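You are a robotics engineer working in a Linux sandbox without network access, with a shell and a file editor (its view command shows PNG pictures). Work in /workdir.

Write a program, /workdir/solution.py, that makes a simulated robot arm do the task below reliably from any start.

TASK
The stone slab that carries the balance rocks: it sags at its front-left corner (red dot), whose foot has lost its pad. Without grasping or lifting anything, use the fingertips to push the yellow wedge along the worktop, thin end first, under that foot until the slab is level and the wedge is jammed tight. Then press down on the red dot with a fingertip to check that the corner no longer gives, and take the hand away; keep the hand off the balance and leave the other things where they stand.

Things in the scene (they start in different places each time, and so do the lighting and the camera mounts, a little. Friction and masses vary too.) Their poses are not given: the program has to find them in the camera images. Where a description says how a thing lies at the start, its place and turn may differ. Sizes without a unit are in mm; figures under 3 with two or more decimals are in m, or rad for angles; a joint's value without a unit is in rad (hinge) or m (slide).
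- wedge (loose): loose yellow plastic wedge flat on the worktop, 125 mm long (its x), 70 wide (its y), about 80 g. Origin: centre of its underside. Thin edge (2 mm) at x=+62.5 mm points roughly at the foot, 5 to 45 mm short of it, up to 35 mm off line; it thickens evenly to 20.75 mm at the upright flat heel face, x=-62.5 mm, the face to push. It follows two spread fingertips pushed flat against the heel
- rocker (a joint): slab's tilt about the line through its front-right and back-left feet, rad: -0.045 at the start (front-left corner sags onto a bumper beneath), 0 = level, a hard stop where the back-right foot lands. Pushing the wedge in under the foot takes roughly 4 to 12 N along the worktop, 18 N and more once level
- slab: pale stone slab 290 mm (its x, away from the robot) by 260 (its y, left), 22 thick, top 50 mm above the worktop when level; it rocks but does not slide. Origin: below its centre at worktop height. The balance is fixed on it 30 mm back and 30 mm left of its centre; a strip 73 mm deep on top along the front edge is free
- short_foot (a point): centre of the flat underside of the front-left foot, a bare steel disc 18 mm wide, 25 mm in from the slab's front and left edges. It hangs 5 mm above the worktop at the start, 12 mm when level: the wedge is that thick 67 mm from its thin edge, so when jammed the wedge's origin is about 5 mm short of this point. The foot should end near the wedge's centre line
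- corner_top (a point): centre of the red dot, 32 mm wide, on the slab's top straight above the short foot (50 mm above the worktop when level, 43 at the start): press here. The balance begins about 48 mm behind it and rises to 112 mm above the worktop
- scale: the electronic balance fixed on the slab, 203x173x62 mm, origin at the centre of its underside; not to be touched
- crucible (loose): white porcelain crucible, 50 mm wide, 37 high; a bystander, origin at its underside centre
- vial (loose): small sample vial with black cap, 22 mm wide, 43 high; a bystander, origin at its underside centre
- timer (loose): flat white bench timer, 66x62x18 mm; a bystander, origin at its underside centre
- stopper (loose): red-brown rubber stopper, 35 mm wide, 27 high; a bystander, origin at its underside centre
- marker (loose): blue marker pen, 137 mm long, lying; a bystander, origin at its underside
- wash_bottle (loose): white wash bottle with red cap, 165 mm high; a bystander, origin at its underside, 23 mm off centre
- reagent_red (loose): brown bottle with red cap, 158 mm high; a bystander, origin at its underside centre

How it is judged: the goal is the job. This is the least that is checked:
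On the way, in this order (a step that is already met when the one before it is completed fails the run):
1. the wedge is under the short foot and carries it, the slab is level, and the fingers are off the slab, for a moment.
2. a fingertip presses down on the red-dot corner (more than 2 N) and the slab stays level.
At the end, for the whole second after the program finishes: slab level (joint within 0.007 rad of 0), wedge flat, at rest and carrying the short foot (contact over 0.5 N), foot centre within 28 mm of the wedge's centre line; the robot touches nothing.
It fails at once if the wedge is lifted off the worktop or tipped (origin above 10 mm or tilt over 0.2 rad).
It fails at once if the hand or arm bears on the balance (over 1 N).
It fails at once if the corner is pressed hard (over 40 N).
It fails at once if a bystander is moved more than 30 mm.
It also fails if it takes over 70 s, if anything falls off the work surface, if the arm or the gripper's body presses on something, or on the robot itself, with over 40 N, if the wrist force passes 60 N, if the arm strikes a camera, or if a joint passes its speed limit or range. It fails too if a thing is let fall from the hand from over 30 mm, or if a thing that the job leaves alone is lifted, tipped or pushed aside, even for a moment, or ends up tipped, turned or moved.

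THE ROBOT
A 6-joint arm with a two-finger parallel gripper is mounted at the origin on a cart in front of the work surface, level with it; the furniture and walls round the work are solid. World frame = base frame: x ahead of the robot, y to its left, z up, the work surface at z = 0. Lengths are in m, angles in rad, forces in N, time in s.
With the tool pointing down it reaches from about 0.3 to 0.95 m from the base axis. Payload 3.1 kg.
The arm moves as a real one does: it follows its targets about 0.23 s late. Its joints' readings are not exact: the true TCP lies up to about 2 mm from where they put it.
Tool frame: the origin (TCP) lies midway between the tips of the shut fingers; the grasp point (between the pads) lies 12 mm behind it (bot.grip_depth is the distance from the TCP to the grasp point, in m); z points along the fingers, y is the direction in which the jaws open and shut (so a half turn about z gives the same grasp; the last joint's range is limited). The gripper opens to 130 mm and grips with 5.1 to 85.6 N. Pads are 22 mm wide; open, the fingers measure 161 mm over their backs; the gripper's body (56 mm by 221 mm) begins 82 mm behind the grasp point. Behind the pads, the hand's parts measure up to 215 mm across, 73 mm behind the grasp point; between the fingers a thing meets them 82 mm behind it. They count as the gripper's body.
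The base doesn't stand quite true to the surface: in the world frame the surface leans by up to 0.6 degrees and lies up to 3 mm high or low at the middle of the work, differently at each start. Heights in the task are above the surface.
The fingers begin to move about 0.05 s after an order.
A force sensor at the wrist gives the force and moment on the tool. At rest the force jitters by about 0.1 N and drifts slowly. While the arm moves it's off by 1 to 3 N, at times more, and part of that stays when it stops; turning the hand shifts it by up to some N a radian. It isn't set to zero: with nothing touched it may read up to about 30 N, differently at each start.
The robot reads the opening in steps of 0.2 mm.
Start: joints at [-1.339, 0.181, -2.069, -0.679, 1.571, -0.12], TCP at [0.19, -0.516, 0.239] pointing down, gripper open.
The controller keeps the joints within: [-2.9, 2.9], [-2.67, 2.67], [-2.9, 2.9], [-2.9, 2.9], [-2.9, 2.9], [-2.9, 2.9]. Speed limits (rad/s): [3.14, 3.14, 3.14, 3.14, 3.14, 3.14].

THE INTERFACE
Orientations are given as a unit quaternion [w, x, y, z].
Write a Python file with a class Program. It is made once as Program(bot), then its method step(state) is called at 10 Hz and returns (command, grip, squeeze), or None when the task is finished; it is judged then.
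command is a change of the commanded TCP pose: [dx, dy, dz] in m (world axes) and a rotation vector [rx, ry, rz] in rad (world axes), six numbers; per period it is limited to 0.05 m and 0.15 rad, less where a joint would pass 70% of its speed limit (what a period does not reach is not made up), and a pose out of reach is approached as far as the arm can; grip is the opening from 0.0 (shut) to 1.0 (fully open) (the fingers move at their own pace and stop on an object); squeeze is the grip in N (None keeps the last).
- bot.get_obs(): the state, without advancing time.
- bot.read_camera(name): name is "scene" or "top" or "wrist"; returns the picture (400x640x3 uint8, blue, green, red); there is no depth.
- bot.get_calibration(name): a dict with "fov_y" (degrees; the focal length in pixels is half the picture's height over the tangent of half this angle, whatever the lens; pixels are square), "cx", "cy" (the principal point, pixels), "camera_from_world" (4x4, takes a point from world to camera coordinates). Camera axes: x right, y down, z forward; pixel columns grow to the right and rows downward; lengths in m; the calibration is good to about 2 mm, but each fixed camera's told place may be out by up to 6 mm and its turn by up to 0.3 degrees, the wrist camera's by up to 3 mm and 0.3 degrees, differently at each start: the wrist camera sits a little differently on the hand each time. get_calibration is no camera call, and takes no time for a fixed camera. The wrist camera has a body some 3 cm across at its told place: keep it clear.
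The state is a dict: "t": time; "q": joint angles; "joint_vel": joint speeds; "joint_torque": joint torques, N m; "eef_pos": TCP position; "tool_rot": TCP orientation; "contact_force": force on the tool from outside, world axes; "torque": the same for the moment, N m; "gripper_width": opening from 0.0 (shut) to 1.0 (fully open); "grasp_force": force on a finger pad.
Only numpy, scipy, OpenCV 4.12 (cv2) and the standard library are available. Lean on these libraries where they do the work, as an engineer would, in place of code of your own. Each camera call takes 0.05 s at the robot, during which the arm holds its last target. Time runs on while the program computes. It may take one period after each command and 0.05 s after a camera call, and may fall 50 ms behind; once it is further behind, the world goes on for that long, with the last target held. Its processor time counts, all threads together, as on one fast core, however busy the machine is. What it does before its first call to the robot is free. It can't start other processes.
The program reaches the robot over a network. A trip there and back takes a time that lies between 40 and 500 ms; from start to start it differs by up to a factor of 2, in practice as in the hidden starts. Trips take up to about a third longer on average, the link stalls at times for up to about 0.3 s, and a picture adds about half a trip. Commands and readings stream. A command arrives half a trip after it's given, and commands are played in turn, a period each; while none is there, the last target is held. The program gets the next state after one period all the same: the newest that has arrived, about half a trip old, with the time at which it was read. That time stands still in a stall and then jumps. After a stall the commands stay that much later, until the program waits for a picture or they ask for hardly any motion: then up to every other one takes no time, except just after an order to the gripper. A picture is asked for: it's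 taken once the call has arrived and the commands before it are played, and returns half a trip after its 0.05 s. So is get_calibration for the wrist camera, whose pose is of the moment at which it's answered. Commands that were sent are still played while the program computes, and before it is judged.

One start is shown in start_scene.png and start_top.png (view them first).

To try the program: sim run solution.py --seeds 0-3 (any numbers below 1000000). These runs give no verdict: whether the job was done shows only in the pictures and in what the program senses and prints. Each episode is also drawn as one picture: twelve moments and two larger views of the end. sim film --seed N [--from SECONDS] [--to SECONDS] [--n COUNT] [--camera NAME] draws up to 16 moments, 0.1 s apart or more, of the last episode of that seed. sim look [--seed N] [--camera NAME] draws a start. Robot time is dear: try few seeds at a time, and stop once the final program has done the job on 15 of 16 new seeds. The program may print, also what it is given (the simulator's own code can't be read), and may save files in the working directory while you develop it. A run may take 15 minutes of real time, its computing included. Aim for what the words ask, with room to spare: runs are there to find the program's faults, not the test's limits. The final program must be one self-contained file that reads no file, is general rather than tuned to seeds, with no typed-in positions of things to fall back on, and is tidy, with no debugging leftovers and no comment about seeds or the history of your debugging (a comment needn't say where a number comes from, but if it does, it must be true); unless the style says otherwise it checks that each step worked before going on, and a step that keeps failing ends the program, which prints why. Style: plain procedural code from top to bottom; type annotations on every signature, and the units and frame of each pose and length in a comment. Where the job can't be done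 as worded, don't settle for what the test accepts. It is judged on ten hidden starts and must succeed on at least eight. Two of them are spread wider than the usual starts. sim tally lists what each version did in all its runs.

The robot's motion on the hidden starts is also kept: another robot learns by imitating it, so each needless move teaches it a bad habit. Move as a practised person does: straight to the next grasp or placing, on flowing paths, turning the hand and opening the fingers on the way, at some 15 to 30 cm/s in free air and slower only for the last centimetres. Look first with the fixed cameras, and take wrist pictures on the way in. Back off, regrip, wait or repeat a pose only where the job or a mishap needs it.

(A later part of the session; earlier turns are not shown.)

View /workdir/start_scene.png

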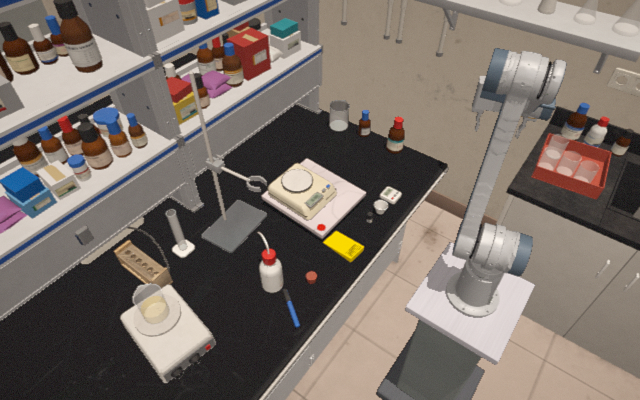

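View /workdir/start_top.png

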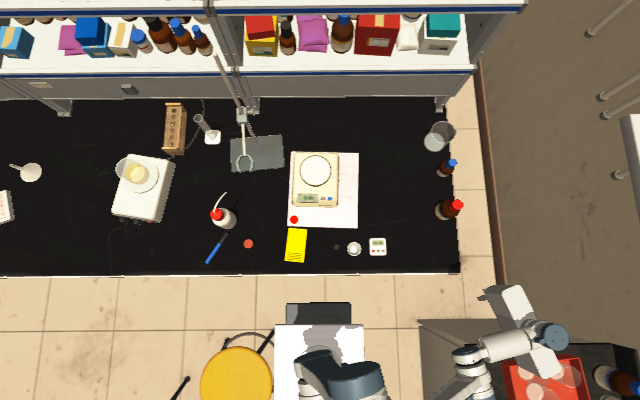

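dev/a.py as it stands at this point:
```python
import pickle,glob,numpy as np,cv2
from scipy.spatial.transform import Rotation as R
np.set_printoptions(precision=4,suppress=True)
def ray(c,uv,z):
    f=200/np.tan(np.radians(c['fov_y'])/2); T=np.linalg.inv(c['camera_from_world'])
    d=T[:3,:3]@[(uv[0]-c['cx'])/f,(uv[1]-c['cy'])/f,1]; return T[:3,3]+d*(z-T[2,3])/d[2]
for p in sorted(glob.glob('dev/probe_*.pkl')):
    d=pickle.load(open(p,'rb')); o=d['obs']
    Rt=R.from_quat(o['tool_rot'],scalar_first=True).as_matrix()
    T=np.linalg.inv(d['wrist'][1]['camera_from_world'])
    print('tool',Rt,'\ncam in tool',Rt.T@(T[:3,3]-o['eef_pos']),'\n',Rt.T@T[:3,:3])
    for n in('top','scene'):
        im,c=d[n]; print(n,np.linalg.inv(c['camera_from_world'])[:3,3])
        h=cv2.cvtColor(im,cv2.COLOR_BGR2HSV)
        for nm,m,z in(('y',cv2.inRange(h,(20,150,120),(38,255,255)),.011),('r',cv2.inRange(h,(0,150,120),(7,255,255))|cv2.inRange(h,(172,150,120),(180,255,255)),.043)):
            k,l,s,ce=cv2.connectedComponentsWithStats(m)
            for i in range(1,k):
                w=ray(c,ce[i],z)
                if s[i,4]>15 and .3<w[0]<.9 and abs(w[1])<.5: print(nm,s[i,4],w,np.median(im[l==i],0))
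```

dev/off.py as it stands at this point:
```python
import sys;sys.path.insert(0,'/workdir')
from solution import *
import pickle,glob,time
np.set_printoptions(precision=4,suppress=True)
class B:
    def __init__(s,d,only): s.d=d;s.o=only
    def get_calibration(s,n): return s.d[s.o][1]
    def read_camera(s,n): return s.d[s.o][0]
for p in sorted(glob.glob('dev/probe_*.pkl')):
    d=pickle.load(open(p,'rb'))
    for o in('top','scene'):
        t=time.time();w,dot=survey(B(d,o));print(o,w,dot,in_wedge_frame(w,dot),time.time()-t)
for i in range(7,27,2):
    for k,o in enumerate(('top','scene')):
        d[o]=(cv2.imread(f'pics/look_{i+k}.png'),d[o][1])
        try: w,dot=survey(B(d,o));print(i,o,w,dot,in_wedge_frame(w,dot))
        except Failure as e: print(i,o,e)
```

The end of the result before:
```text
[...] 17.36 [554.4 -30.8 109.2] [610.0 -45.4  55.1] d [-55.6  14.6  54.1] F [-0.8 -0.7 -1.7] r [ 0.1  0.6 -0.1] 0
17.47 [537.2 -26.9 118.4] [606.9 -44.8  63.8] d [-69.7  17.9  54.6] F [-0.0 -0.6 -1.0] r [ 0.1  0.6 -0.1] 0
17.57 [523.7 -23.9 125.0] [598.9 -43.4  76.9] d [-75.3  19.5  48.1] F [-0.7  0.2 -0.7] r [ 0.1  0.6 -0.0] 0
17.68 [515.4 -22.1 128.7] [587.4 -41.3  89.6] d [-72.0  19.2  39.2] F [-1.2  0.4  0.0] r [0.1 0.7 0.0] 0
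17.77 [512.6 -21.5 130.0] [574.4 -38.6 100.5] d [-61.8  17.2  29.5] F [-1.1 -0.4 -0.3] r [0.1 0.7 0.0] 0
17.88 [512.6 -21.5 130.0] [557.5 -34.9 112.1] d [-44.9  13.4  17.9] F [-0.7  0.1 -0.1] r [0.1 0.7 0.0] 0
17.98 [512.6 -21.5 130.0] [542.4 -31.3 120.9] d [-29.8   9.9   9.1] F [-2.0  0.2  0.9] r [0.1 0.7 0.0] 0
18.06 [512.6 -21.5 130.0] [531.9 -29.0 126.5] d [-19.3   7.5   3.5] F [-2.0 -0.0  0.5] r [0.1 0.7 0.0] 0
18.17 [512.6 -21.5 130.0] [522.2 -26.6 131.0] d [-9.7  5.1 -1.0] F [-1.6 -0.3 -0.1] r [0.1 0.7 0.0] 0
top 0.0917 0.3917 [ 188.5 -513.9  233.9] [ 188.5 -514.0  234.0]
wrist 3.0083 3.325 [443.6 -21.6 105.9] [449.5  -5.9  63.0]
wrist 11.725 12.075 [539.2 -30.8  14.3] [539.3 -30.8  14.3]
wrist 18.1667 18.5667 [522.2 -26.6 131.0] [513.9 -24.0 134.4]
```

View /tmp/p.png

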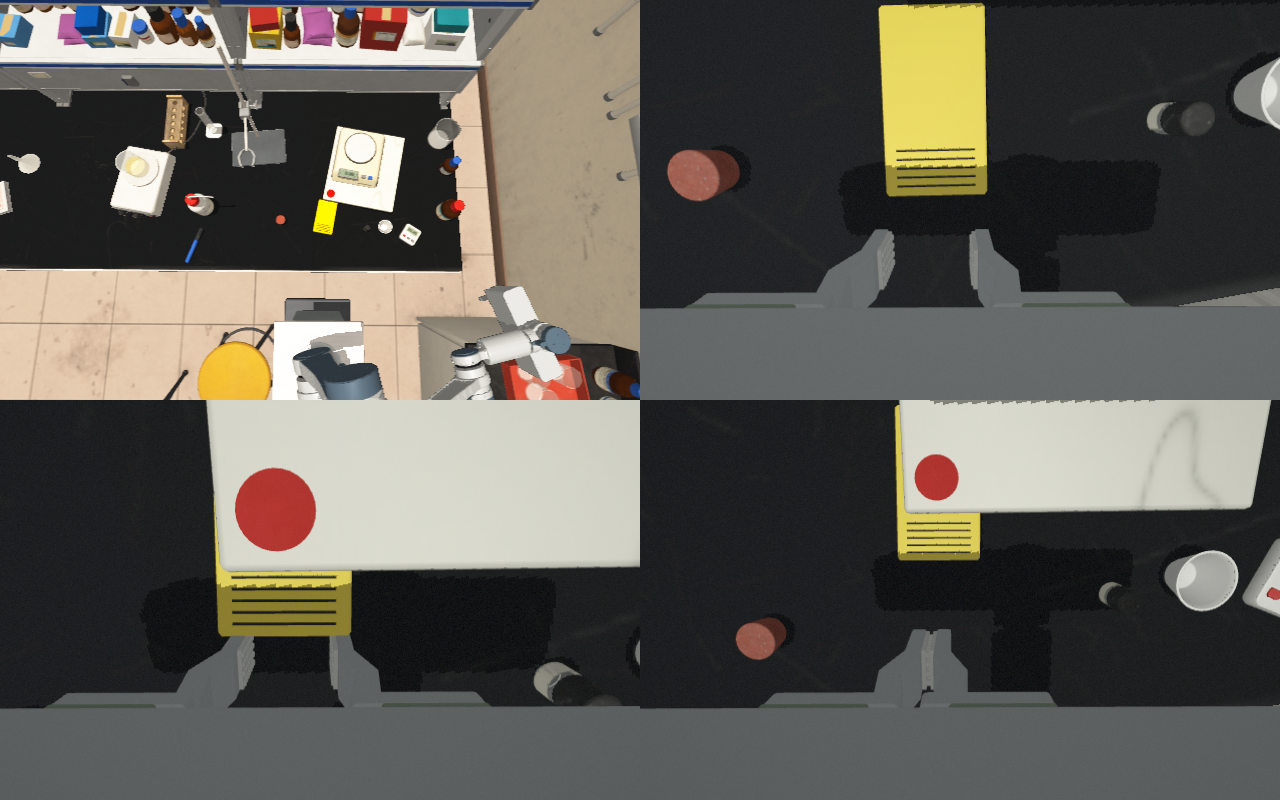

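```bash
cd /workdir; cat > solution.py <<'E'
"""Level a rocking slab: push the wedge under its short foot, then press the corner.

Lengths are in m, angles in rad, forces in N, times in s. Positions are in the
world frame unless a comment says otherwise. A yaw is a turn about world z,
counted from world x. A wedge pose is [x, y, z, yaw] of the wedge frame in the
world; that frame has its origin at the centre of the underside and its x axis
towards the thin edge.
"""
from collections import deque
from collections.abc import Generator
from dataclasses import dataclass
from typing import Any

import cv2
import numpy as np
from scipy.optimize import least_squares
from scipy.spatial.transform import Rotation

Array = np.ndarray
Order = tuple[Array, float, float]  # TCP pose change (m, rad; world), opening (0..1), squeeze (N)
Steps = Generator[Order, None, Any]

# The wedge (m, wedge frame).
HALF_LENGTH = 0.0625
HALF_WIDTH = 0.035
HEEL_HEIGHT = 0.02075
EDGE_HEIGHT = 0.002
WEDGE_CORNERS = np.array([
    [x, y, z]
    for x, top in ((-HALF_LENGTH, HEEL_HEIGHT), (HALF_LENGTH, EDGE_HEIGHT))
    for y in (-HALF_WIDTH, HALF_WIDTH)
    for z in (0.0, top)
])
SEAT_X = 0.005  # the foot's x when the slab is level
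SEAT_TOLERANCE = 0.004  # how much further out the foot may be
CENTRE_TOLERANCE = 0.025  # how far the foot may be from the centre line

# The red dot (m).
DOT_RADIUS = 0.016
DOT_Z_SAGGED = 0.043  # above the worktop
DOT_Z_LEVEL = 0.050  # above the worktop
SAG_SHIFT = np.array([0.0015, -0.0015, 0.0])  # from the sagged dot to above the foot: ahead, left, up

# The robot.
PERIOD = 0.1  # s
LAG_PERIODS = 5  # from giving a command to reading its effect
START_TARGET = np.array([0.19, -0.516, 0.239])  # m, world: the controller's first TCP target
FULL_OPENING = 0.130  # m
FINGER_FRONT = 0.008  # m from the TCP to the fingertips' pushing face, along tool x
SQUEEZE = 10.0  # N
PUSH_STIFFNESS = 5500.0  # N per m of commanded travel, against the jammed wedge
PRESS_STIFFNESS = 10000.0  # N per m of commanded travel, down on the slab

# The motion.
UP = np.array([0.0, 0.0, 1.0])  # world
ACCELERATION = 0.6  # m/s^2
PUSH_SPEED = 0.05  # m/s
PUSH_OPENING = 0.042  # m between the pads
PUSH_Z = 0.0095  # m, TCP above the worktop
LOOK_Z = 0.050  # m, TCP above the worktop
STAND_OFF = 0.018  # m between fingers and heel on the way down
JAM_FORCES = (21.0, 24.0, 27.0)  # N, one for each try
PRESS_FORCE = 8.0  # N
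MOST_GIVE = 0.002  # m that a firm corner may sink under the press


class Failure(Exception):
    """A step did not work; the message says why."""


@dataclass
class Camera:
    focal: float  # pixels
    centre: Array  # principal point, pixels
    pose: Array  # 4x4, m: camera frame to world (to the tool frame for the wrist mount)


@dataclass
class Arm:
    bot: Any
    state: dict[str, Any]  # newest readings
    position: Array  # commanded TCP position, m, world
    rotation: Rotation  # commanded TCP orientation, world
    opening: float  # commanded gap between the pads, m


# ---------------------------------------------------------------- geometry

def heading(yaw: float) -> Array:
    """Level unit vector (world) at this yaw (rad)."""
    return np.array([np.cos(yaw), np.sin(yaw), 0.0])


def bearing(vector: Array) -> float:
    """Yaw (rad) of a world vector."""
    return float(np.arctan2(vector[1], vector[0]))


def at_height(point: Array, z: float) -> Array:
    """The point (m, world) straight above or below this one at world height z (m)."""
    return np.array([point[0], point[1], z])


def hand_down(yaw: float) -> Rotation:
    """Tool orientation (world) with the fingers down and tool x at this yaw (rad)."""
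    return Rotation.from_euler("xz", [np.pi, yaw])


def tool_pose(state: dict[str, Any]) -> Array:
    """Measured 4x4 pose (m), tool frame to world."""
    pose = np.eye(4)
    pose[:3, :3] = Rotation.from_quat(state["tool_rot"], scalar_first=True).as_matrix()
    pose[:3, 3] = state["eef_pos"]
    return pose


def heel_of(wedge: Array) -> Array:
    """Middle of the heel's lower edge (m, world) for a wedge pose."""
    return wedge[:3] - HALF_LENGTH * heading(wedge[3])


def in_wedge_frame(wedge: Array, points: Array) -> Array:
    """World points (m) in the frame of the wedge at this pose."""
    return Rotation.from_euler("z", -wedge[3]).apply(points - wedge[:3])


def push_line(wedge: Array, foot: Array) -> tuple[Array, float]:
    """TCP position (m, world) a little behind the heel, and the yaw (rad) from there to the foot.

    Two fingertips that move along this line turn the wedge until it points at the foot.
    """
    yaw = bearing(foot - heel_of(wedge))
    skew = HALF_WIDTH * abs(np.sin(yaw - wedge[3]))  # m by which one heel corner is nearer
    return heel_of(wedge) - (FINGER_FRONT + STAND_OFF + skew) * heading(yaw) + PUSH_Z * UP, yaw


# ---------------------------------------------------------------- seeing

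def get_camera(bot: Any, name: str) -> Camera:
    """The named camera as the robot reports it, with its pose in the world."""
    told = bot.get_calibration(name)
    focal = 200.0 / np.tan(np.radians(told["fov_y"]) / 2)
    return Camera(focal, np.array([told["cx"], told["cy"]]), np.linalg.inv(told["camera_from_world"]))


def project(camera: Camera, points: Array) -> Array:
    """Pixels (n x 2) of world points (n x 3, m)."""
    local = (points - camera.pose[:3, 3]) @ camera.pose[:3, :3]
    return camera.focal * local[:, :2] / local[:, 2:] + camera.centre


def back_project(camera: Camera, pixels: Array, z: float) -> Array:
    """World points (n x 3, m) at world height z (m) that are seen at these pixels (n x 2)."""
    rays = np.column_stack([(pixels - camera.centre) / camera.focal, np.ones(len(pixels))])
    rays = rays @ camera.pose[:3, :3].T
    return camera.pose[:3, 3] + rays * ((z - camera.pose[2, 3]) / rays[:, 2:])


def outlines(picture: Array, hue: int, least_saturation: int) -> list[Array]:
    """Outlines (n x 2, pixels) of the blobs of about this hue (OpenCV's scales), specks left out."""
    hues, saturations, values = cv2.split(cv2.cvtColor(picture, cv2.COLOR_BGR2HSV))
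    near = np.abs((hues.astype(int) - hue + 90) % 180 - 90) <= 11
    mask = (near & (saturations > least_saturation) & (values > 70)).astype(np.uint8)
    contours, _ = cv2.findContours(mask, cv2.RETR_EXTERNAL, cv2.CHAIN_APPROX_NONE)
    return [contour[:, 0].astype(float) for contour in contours if len(contour) >= 12]


def find_dots(picture: Array, camera: Camera, z: float) -> list[Array]:
    """Centres (m, world) of the dot-sized red discs on pale ground at world height z (m)."""
    angles = np.linspace(0.0, 2 * np.pi, 16, endpoint=False)
    ring = 1.35 * DOT_RADIUS * np.array([heading(angle) for angle in angles])
    dots = []
    for outline in outlines(picture, hue=0, least_saturation=100):
        rim = back_project(camera, outline, z)[:, :2]
        centre_mm, axes_mm, _ = cv2.fitEllipse((1000 * rim).astype(np.float32))
        if not 22 < min(axes_mm) <= max(axes_mm) < 42:
            continue
        centre = at_height(np.array(centre_mm) / 1000, z)
        pixels = np.clip(np.rint(project(camera, centre + ring)), 0, [639, 399]).astype(int)
        ground = picture[pixels[:, 1], pixels[:, 0]]
        if np.median(ground.min(axis=1)) > max(55, 0.45 * np.median(ground.max(axis=1))):
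            dots.append(centre)
    return dots


def silhouette_distance(camera: Camera, wedge: Array, pixels: Array) -> Array:
    """How far (pixels) each pixel lies outside the silhouette of the wedge at this pose."""
    corners = project(camera, Rotation.from_euler("z", wedge[3]).apply(WEDGE_CORNERS) + wedge[:3])
    hull = corners[cv2.convexHull(corners.astype(np.float32), returnPoints=False)[:, 0]]
    edges = np.roll(hull, -1, axis=0) - hull
    normals = np.column_stack([edges[:, 1], -edges[:, 0]]) / np.linalg.norm(edges, axis=1)[:, None]
    return (pixels @ normals.T - np.sum(normals * hull, axis=1)).max(axis=1)


def fit_wedge(camera: Camera, outline: Array, guess: Array, shown: float) -> Array | None:
    """The wedge pose near a guess that fits a yellow outline (pixels), or None if none does.

    Only the part within `shown` (m) of the heel is used, as the slab may hide the rest.
    An outline of the wrong size is put down to blur from afar and to height from close by.
    """
    def residuals(trial: Array, pixels: Array) -> Array:
        """Misfit of a wedge pose followed by the outline's growth (pixels)."""
        misfit = silhouette_distance(camera, trial[:4], pixels) - trial[4]
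        return np.append(misfit, [(trial[2] - guess[2]) / 0.015, (trial[4] + 0.2) / 0.3])

    outline = outline[np.all((outline > 1) & (outline < [638, 398]), axis=1)]
    estimate = np.append(guess, -0.2)
    for loss, reach in (("soft_l1", shown + 0.01), ("cauchy", shown)):
        points = back_project(camera, outline, estimate[2] + 0.8 * HEEL_HEIGHT)
        from_heel = points @ heading(estimate[3])
        if len(points) == 0 or np.sum(from_heel < from_heel.min() + reach) < 20:
            return None
        fit = least_squares(residuals, estimate, args=(outline[from_heel < from_heel.min() + reach],),
                            loss=loss, x_scale=[0.001, 0.001, 0.003, 0.01, 0.3], max_nfev=15)
        estimate = fit.x
    plausible = abs(estimate[2] - guess[2]) < 0.03 and abs(estimate[4]) < 2.0
    return estimate[:4] if plausible and np.median(np.abs(fit.fun)) < 1.5 else None


def survey(bot: Any) -> tuple[Array, Array]:
    """The wedge pose and a point above the short foot (m, world), from a fixed camera."""
    for name in ("top", "scene", "top"):
        camera = get_camera(bot, name)
        picture = bot.read_camera(name)
        dots = find_dots(picture, camera, DOT_Z_SAGGED)
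        for outline in outlines(picture, hue=29, least_saturation=140):
            rim = back_project(camera, outline, HEEL_HEIGHT / 2)[:, :2]
            centre_mm, sides_mm, _ = cv2.minAreaRect((1000 * rim).astype(np.float32))
            if not (55 < min(sides_mm) < 100 and 85 < max(sides_mm) < 160):
                continue
            centre = at_height(np.array(centre_mm) / 1000, 0.0)
            for dot in dots:
                if np.linalg.norm(dot - centre) > 0.17:
                    continue
                wedge = fit_wedge(camera, outline, np.append(centre, bearing(dot - centre)), 0.085)
                if wedge is not None:
                    return wedge, dot + Rotation.from_euler("z", wedge[3]).apply(SAG_SHIFT)
    raise Failure("the fixed cameras do not show the wedge in front of the red dot")


def look(arm: Arm, mount: Camera, guess: Array, foot: Array) -> tuple[Array, Array | None]:
    """From a wrist picture: the wedge pose near a guess, and the dot (m, world) if it is in view.

    `foot` (m, world) is where the foot is thought to be. The dot is taken to be at its level height.
    """
    shown = np.clip(in_wedge_frame(guess, foot)[0] + HALF_LENGTH - 0.05, 0.02, 0.085)  # m clear of the slab
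    for _ in range(3):
        before = arm.state["eef_pos"]
        picture = arm.bot.read_camera("wrist")
        arm.state = arm.bot.get_obs()
        pose = tool_pose(arm.state)
        pose[:3, 3] += 0.25 * (before - pose[:3, 3])  # the picture is a little older than the readings
        camera = Camera(mount.focal, mount.centre, pose @ mount.pose)
        blobs = outlines(picture, hue=29, least_saturation=95)
        wedge = fit_wedge(camera, max(blobs, key=len), guess, shown) if blobs else None
        if wedge is not None and np.linalg.norm(wedge[:2] - guess[:2]) < 0.08:
            dots = find_dots(picture, camera, wedge[2] + DOT_Z_LEVEL)
            return wedge, next((dot for dot in dots if np.linalg.norm(dot[:2] - foot[:2]) < 0.03), None)
    raise Failure("the wrist camera does not show the wedge")


# ---------------------------------------------------------------- moving

def order(arm: Arm, position: Array, rotation: Rotation) -> Order:
    """One period's command that takes the TCP's target to this pose (m, world)."""
    change = np.concatenate([position - arm.position, (rotation * arm.rotation.inv()).as_rotvec()])
    arm.position, arm.rotation = position, rotation
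    return change, arm.opening / FULL_OPENING, SQUEEZE


def glide(arm: Arm, controls: list[Array], yaw: float, opening: float, top_speed: float,
          end_speed: float = 0.0) -> Steps:
    """Follow the Bezier curve from the present target over `controls` (m, world).

    On the way the hand turns to `yaw` (rad) and, once it is clear of where it was,
    the fingers go to `opening` (m). Speeds are in m/s.
    """
    curve = np.array([arm.position, *controls])[:, None, :]
    share = np.linspace(0.0, 1.0, 200)[:, None]
    while len(curve) > 1:
        curve = (1 - share) * curve[:-1] + share * curve[1:]
    path = curve[0]
    pieces = np.linalg.norm(np.diff(path, axis=0), axis=1)
    distance = np.append(0.0, np.cumsum(pieces))
    speed = np.sqrt(np.minimum(2 * ACCELERATION * distance,
                               end_speed ** 2 + 2 * ACCELERATION * (distance[-1] - distance)))
    speed = np.clip(speed, 1e-3, top_speed)
    times = np.append(0.0, np.cumsum(2 * pieces / (speed[1:] + speed[:-1])))
    start = arm.rotation
    turn = (hand_down(yaw) * start.inv()).as_rotvec()
    for time in np.linspace(0.0, times[-1], max(1, round(times[-1] / PERIOD)) + 1)[1:]:
        progress = min(1.0, 1.15 * np.interp(time, times, distance) / max(distance[-1], 1e-9))
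        if progress > 0.4:
            arm.opening = opening
        position = np.array([np.interp(time, times, axis) for axis in path.T])
        yield order(arm, position, Rotation.from_rotvec(progress ** 2 * (3 - 2 * progress) * turn) * start)


def drive(arm: Arm, direction: Array, stop: Array, doubt: float, force: float, ceiling: float,
          stiffness: float) -> Steps:
    """Advance along a world unit vector until the load reaches `force` (N).

    A hard stop is expected with the TCP at `stop` (m, world), give or take `doubt` (m).
    From there on, the travel that has been ordered but not yet felt is kept so short that it
    cannot take the load past `ceiling` (N) at this `stiffness` (N/m).
    Returns how far (m) the TCP went on under load, or None if nothing stopped it.
    """
    unloaded = arm.state["contact_force"]
    expected = stop @ direction  # m along the direction, like the other scalar positions here
    ordered = deque([arm.position @ direction], maxlen=LAG_PERIODS)
    read_at = -np.inf
    loaded_at = None
    while ordered[-1] < expected + 3 * doubt:
        if arm.state["t"] == read_at:  # the link has stalled: do not push on blindly
            yield order(arm, arm.position, arm.rotation)
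            continue
        read_at = arm.state["t"]
        load = (unloaded - arm.state["contact_force"]) @ direction
        here = arm.state["eef_pos"] @ direction
        if loaded_at is None or load < 0.4 * force:
            loaded_at = here
        if load >= force:
            return here - loaded_at
        limit = max(expected - doubt, ordered[0]) + (ceiling - max(load, 0.0)) / stiffness
        step = np.clip(0.5 * (limit - ordered[-1]), 0.0, PUSH_SPEED * PERIOD)
        ordered.append(ordered[-1] + step)
        yield order(arm, arm.position + step * direction, arm.rotation)
    return None


# ---------------------------------------------------------------- the job

def seat_wedge(arm: Arm, mount: Camera, wedge: Array, foot: Array) -> Steps:
    """Push the wedge under the foot (m, world) until it jams. Returns the wedge pose and the dot."""
    behind, yaw = push_line(wedge, foot)
    via = [at_height(0.2 * arm.position + 0.8 * behind, 0.18), at_height(behind, 0.16)]
    for force in JAM_FORCES:
        # Come down behind the heel, with a close look on the way.
        yield from glide(arm, [*via, at_height(behind, wedge[2] + LOOK_Z)], yaw, PUSH_OPENING, 0.3)
        seen, _ = look(arm, mount, wedge, foot)
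        seen[2] = wedge[2]  # a picture taken while sinking tells the height badly
        foot = foot + seen[:3] - wedge[:3]
        behind, yaw = push_line(seen, foot)
        ahead = heading(yaw)
        yield from glide(arm, [behind + 0.012 * UP, behind, behind + 0.008 * ahead], yaw,
                         PUSH_OPENING, 0.15, PUSH_SPEED)

        # Push until it jams.
        stop = foot - (SEAT_X + HALF_LENGTH + FINGER_FRONT) * ahead
        jammed = yield from drive(arm, ahead, stop, 0.007, force, force + 5.0, PUSH_STIFFNESS)

        # See where the foot sits on the wedge.
        origin = arm.state["eef_pos"] + (FINGER_FRONT + HALF_LENGTH) * ahead
        wedge, dot = look(arm, mount, np.append(at_height(origin, seen[2]), yaw), foot)
        foot = at_height(foot, wedge[2] + DOT_Z_LEVEL) if dot is None else dot
        along, across, _ = in_wedge_frame(wedge, foot)
        print(f"Foot {1000 * along:.1f} mm ahead of the wedge's origin, {1000 * across:.1f} mm off its centre line.")
        if abs(across) > CENTRE_TOLERANCE:
            raise Failure("the wedge has gone in askew, and pushing cannot bring it back")
        if jammed is not None and along < SEAT_X + SEAT_TOLERANCE:
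            return wedge, foot
        behind, yaw = push_line(wedge, foot)
        via = [behind]
    raise Failure("the wedge does not jam under the foot with the slab level")


def press_corner(arm: Arm, dot: Array, yaw: float) -> Steps:
    """Go from the heel to the dot (m, world) with the hand at `yaw` (rad), and press it."""
    back = arm.position - 0.018 * heading(yaw)
    yield from glide(arm, [back, at_height(back, dot[2] + 0.05), dot + 0.05 * UP, dot + 0.010 * UP],
                     yaw, 0.0, 0.2, 0.03)
    give = yield from drive(arm, -UP, dot, 0.004, PRESS_FORCE, 20.0, PRESS_STIFFNESS)
    if give is None:
        raise Failure("the fingertip did not meet the corner at its level height")
    if give > MOST_GIVE:
        raise Failure(f"the corner still gives, by {1000 * give:.1f} mm")
    print(f"The corner is firm: it gave {1000 * give:.1f} mm.")


def withdraw(arm: Arm) -> Steps:
    """Take the hand up and back, clear of everything."""
    ahead = arm.rotation.apply([1.0, 0.0, 0.0])  # tool x, world
    rise = arm.position + 0.04 * UP - 0.005 * ahead
    away = at_height(arm.position - 0.08 * ahead, max(arm.position[2], 0.12))
    yield from glide(arm, [rise, away], bearing(ahead), arm.opening, 0.25)


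def job(arm: Arm) -> Steps:
    """The whole task, as a stream of commands."""
    mount = get_camera(arm.bot, "wrist")
    mount.pose = np.linalg.inv(tool_pose(arm.bot.get_obs())) @ mount.pose
    wedge, foot = survey(arm.bot)
    try:
        wedge, dot = yield from seat_wedge(arm, mount, wedge, foot)
        yield from press_corner(arm, dot, wedge[3])
    except Failure:
        yield from withdraw(arm)
        raise
    yield from withdraw(arm)
    wedge, dot = look(arm, mount, wedge, dot)
    if dot is None:
        raise Failure("the last picture does not show the dot, so the wedge's seat is unconfirmed")
    if in_wedge_frame(wedge, dot)[0] > SEAT_X + SEAT_TOLERANCE:
        raise Failure("the wedge slipped back under the press")
    print("Done: the wedge has stayed in its seat.")


class Program:
    def __init__(self, bot: Any) -> None:
        state = bot.get_obs()
        rotation = hand_down(bearing(tool_pose(state)[:3, 0]))
        self.arm = Arm(bot, state, START_TARGET, rotation, FULL_OPENING)
        self.steps = job(self.arm)

    def step(self, state: dict[str, Any]) -> Order | None:
        self.arm.state = state
        try:
            return next(self.steps, None)
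        except Failure as failure:
            print(f"Stopped: {failure}.")
            return None
E
cat >> dev/tail.py <<'E'
_look=look
def look(arm,mount,guess,foot):
    t=_tm.process_time(); r=_look(arm,mount,guess,foot)
    print(' look',np.round(r[0]*1e3,1),None if r[1] is None else (np.round(r[1]*1e3,1),np.round(in_wedge_frame(r[0],r[1])*1e3,1)[:2]),'guess',np.round(guess*1e3,1),np.round(in_wedge_frame(guess,foot)*1e3,1)[:2],f'cpu {_tm.process_time()-t:.3f}'); return r
_drive=drive
def drive(arm,direction,stop,*a):
    g=_drive(arm,direction,stop,*a); f0=arm.state['contact_force']; t0=arm.state['t']
    r=yield from g
    print(f" drive {t0:.1f}-{arm.state['t']:.1f} past stop {(arm.state['eef_pos']-stop)@direction*1e3:.1f} z {arm.state['eef_pos'][2]*1e3:.1f}",np.round(arm.state['contact_force']-f0,1),r); return r
E
python3 dev/off.py | head -12
python3 - <<'E'
import sys;sys.path.insert(0,'/workdir')
from solution import *
import pickle,glob,time
np.set_printoptions(precision=4,suppress=True)
L=pickle.load(open(sorted(glob.glob('dev/logs/*.pkl'))[-1],'rb'))
class B:
    def get_calibration(s,n): return L['cal'][n]
    def read_camera(s,n): return s.p[1]
    def get_obs(s): return s.p[3]
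b=B();m=get_camera(b,'wrist');m.pose=np.linalg.inv(tool_pose(L['log'][0][0]))@m.pose
foot=np.array([.61,-.043,.05])
for p,g in zip(L['pics'][1:],([.534,-.021,0,-.18],[.611,-.046,0,-.218],[.611,-.046,0,-.218])):
    b.p=p;t=time.time();w,d=look(Arm(b,p[2],0,0,0),m,np.array(g),foot);print(w,d,d is None or in_wedge_frame(w,d),time.time()-t)
E
```

```text
top [ 0.5341 -0.0215  0.0025 -0.1815] [ 0.6165 -0.0435  0.043 ] [ 0.0851 -0.0068  0.0405] 0.019006013870239258
scene [ 0.5199 -0.0214  0.0004 -0.1893] [ 0.6037 -0.0428  0.043 ] [ 0.0863 -0.0052  0.0426] 0.011157035827636719
top [ 0.4582 -0.0523  0.0025  0.1872] [ 0.5543 -0.0479  0.043 ] [ 0.0952 -0.0135  0.0405] 0.011405706405639648
scene [ 0.4628 -0.0519  0.0026  0.2032] [ 0.5606 -0.0485  0.043 ] [ 0.0965 -0.0164  0.0404] 0.011109113693237305
7 top [ 0.4719 -0.1199  0.0017  0.0587] [ 0.5579 -0.1006  0.043 ] [0.0871 0.0143 0.0413]
7 scene [ 0.5086 -0.0742  0.0027  0.0632] [ 0.5962 -0.0579  0.043 ] [0.0885 0.0107 0.0403]
9 top [ 0.4843 -0.0467  0.0024  0.091 ] [ 0.5779 -0.043   0.043 ] [ 0.0935 -0.0048  0.0406]
9 scene [ 0.5158 -0.0151  0.0017  0.0922] [ 0.6128 -0.0136  0.043 ] [ 0.0968 -0.0074  0.0413]
11 top [ 0.5166 -0.026   0.0024  0.0193] [ 0.6118 -0.049   0.043 ] [ 0.0948 -0.0248  0.0406]
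11 scene [ 0.5754 -0.0117 -0.0018 -0.045 ] [ 0.6668 -0.0358  0.043 ] [ 0.0924 -0.0199  0.0448]
13 top [ 0.4936 -0.0585  0.0015 -0.1668] [ 0.5776 -0.0659  0.043 ] [0.084  0.0067 0.0415]
13 scene [ 0.5069 -0.0302  0.0007 -0.158 ] [ 0.5917 -0.0368  0.043 ] [0.0848 0.0068 0.0423]
[ 0.5257 -0.0244  0.0056 -0.1905] None True 0.0199892520904541
[ 0.6092 -0.0427  0.0046 -0.2129] [ 0.61   -0.0437  0.0546] [ 0.001  -0.0009  0.05  ] 0.015821218490600586
[ 0.6104 -0.0429  0.0045 -0.2123] [ 0.6109 -0.0443  0.0545] [ 0.0008 -0.0013  0.05  ] 0.011621952056884766
```

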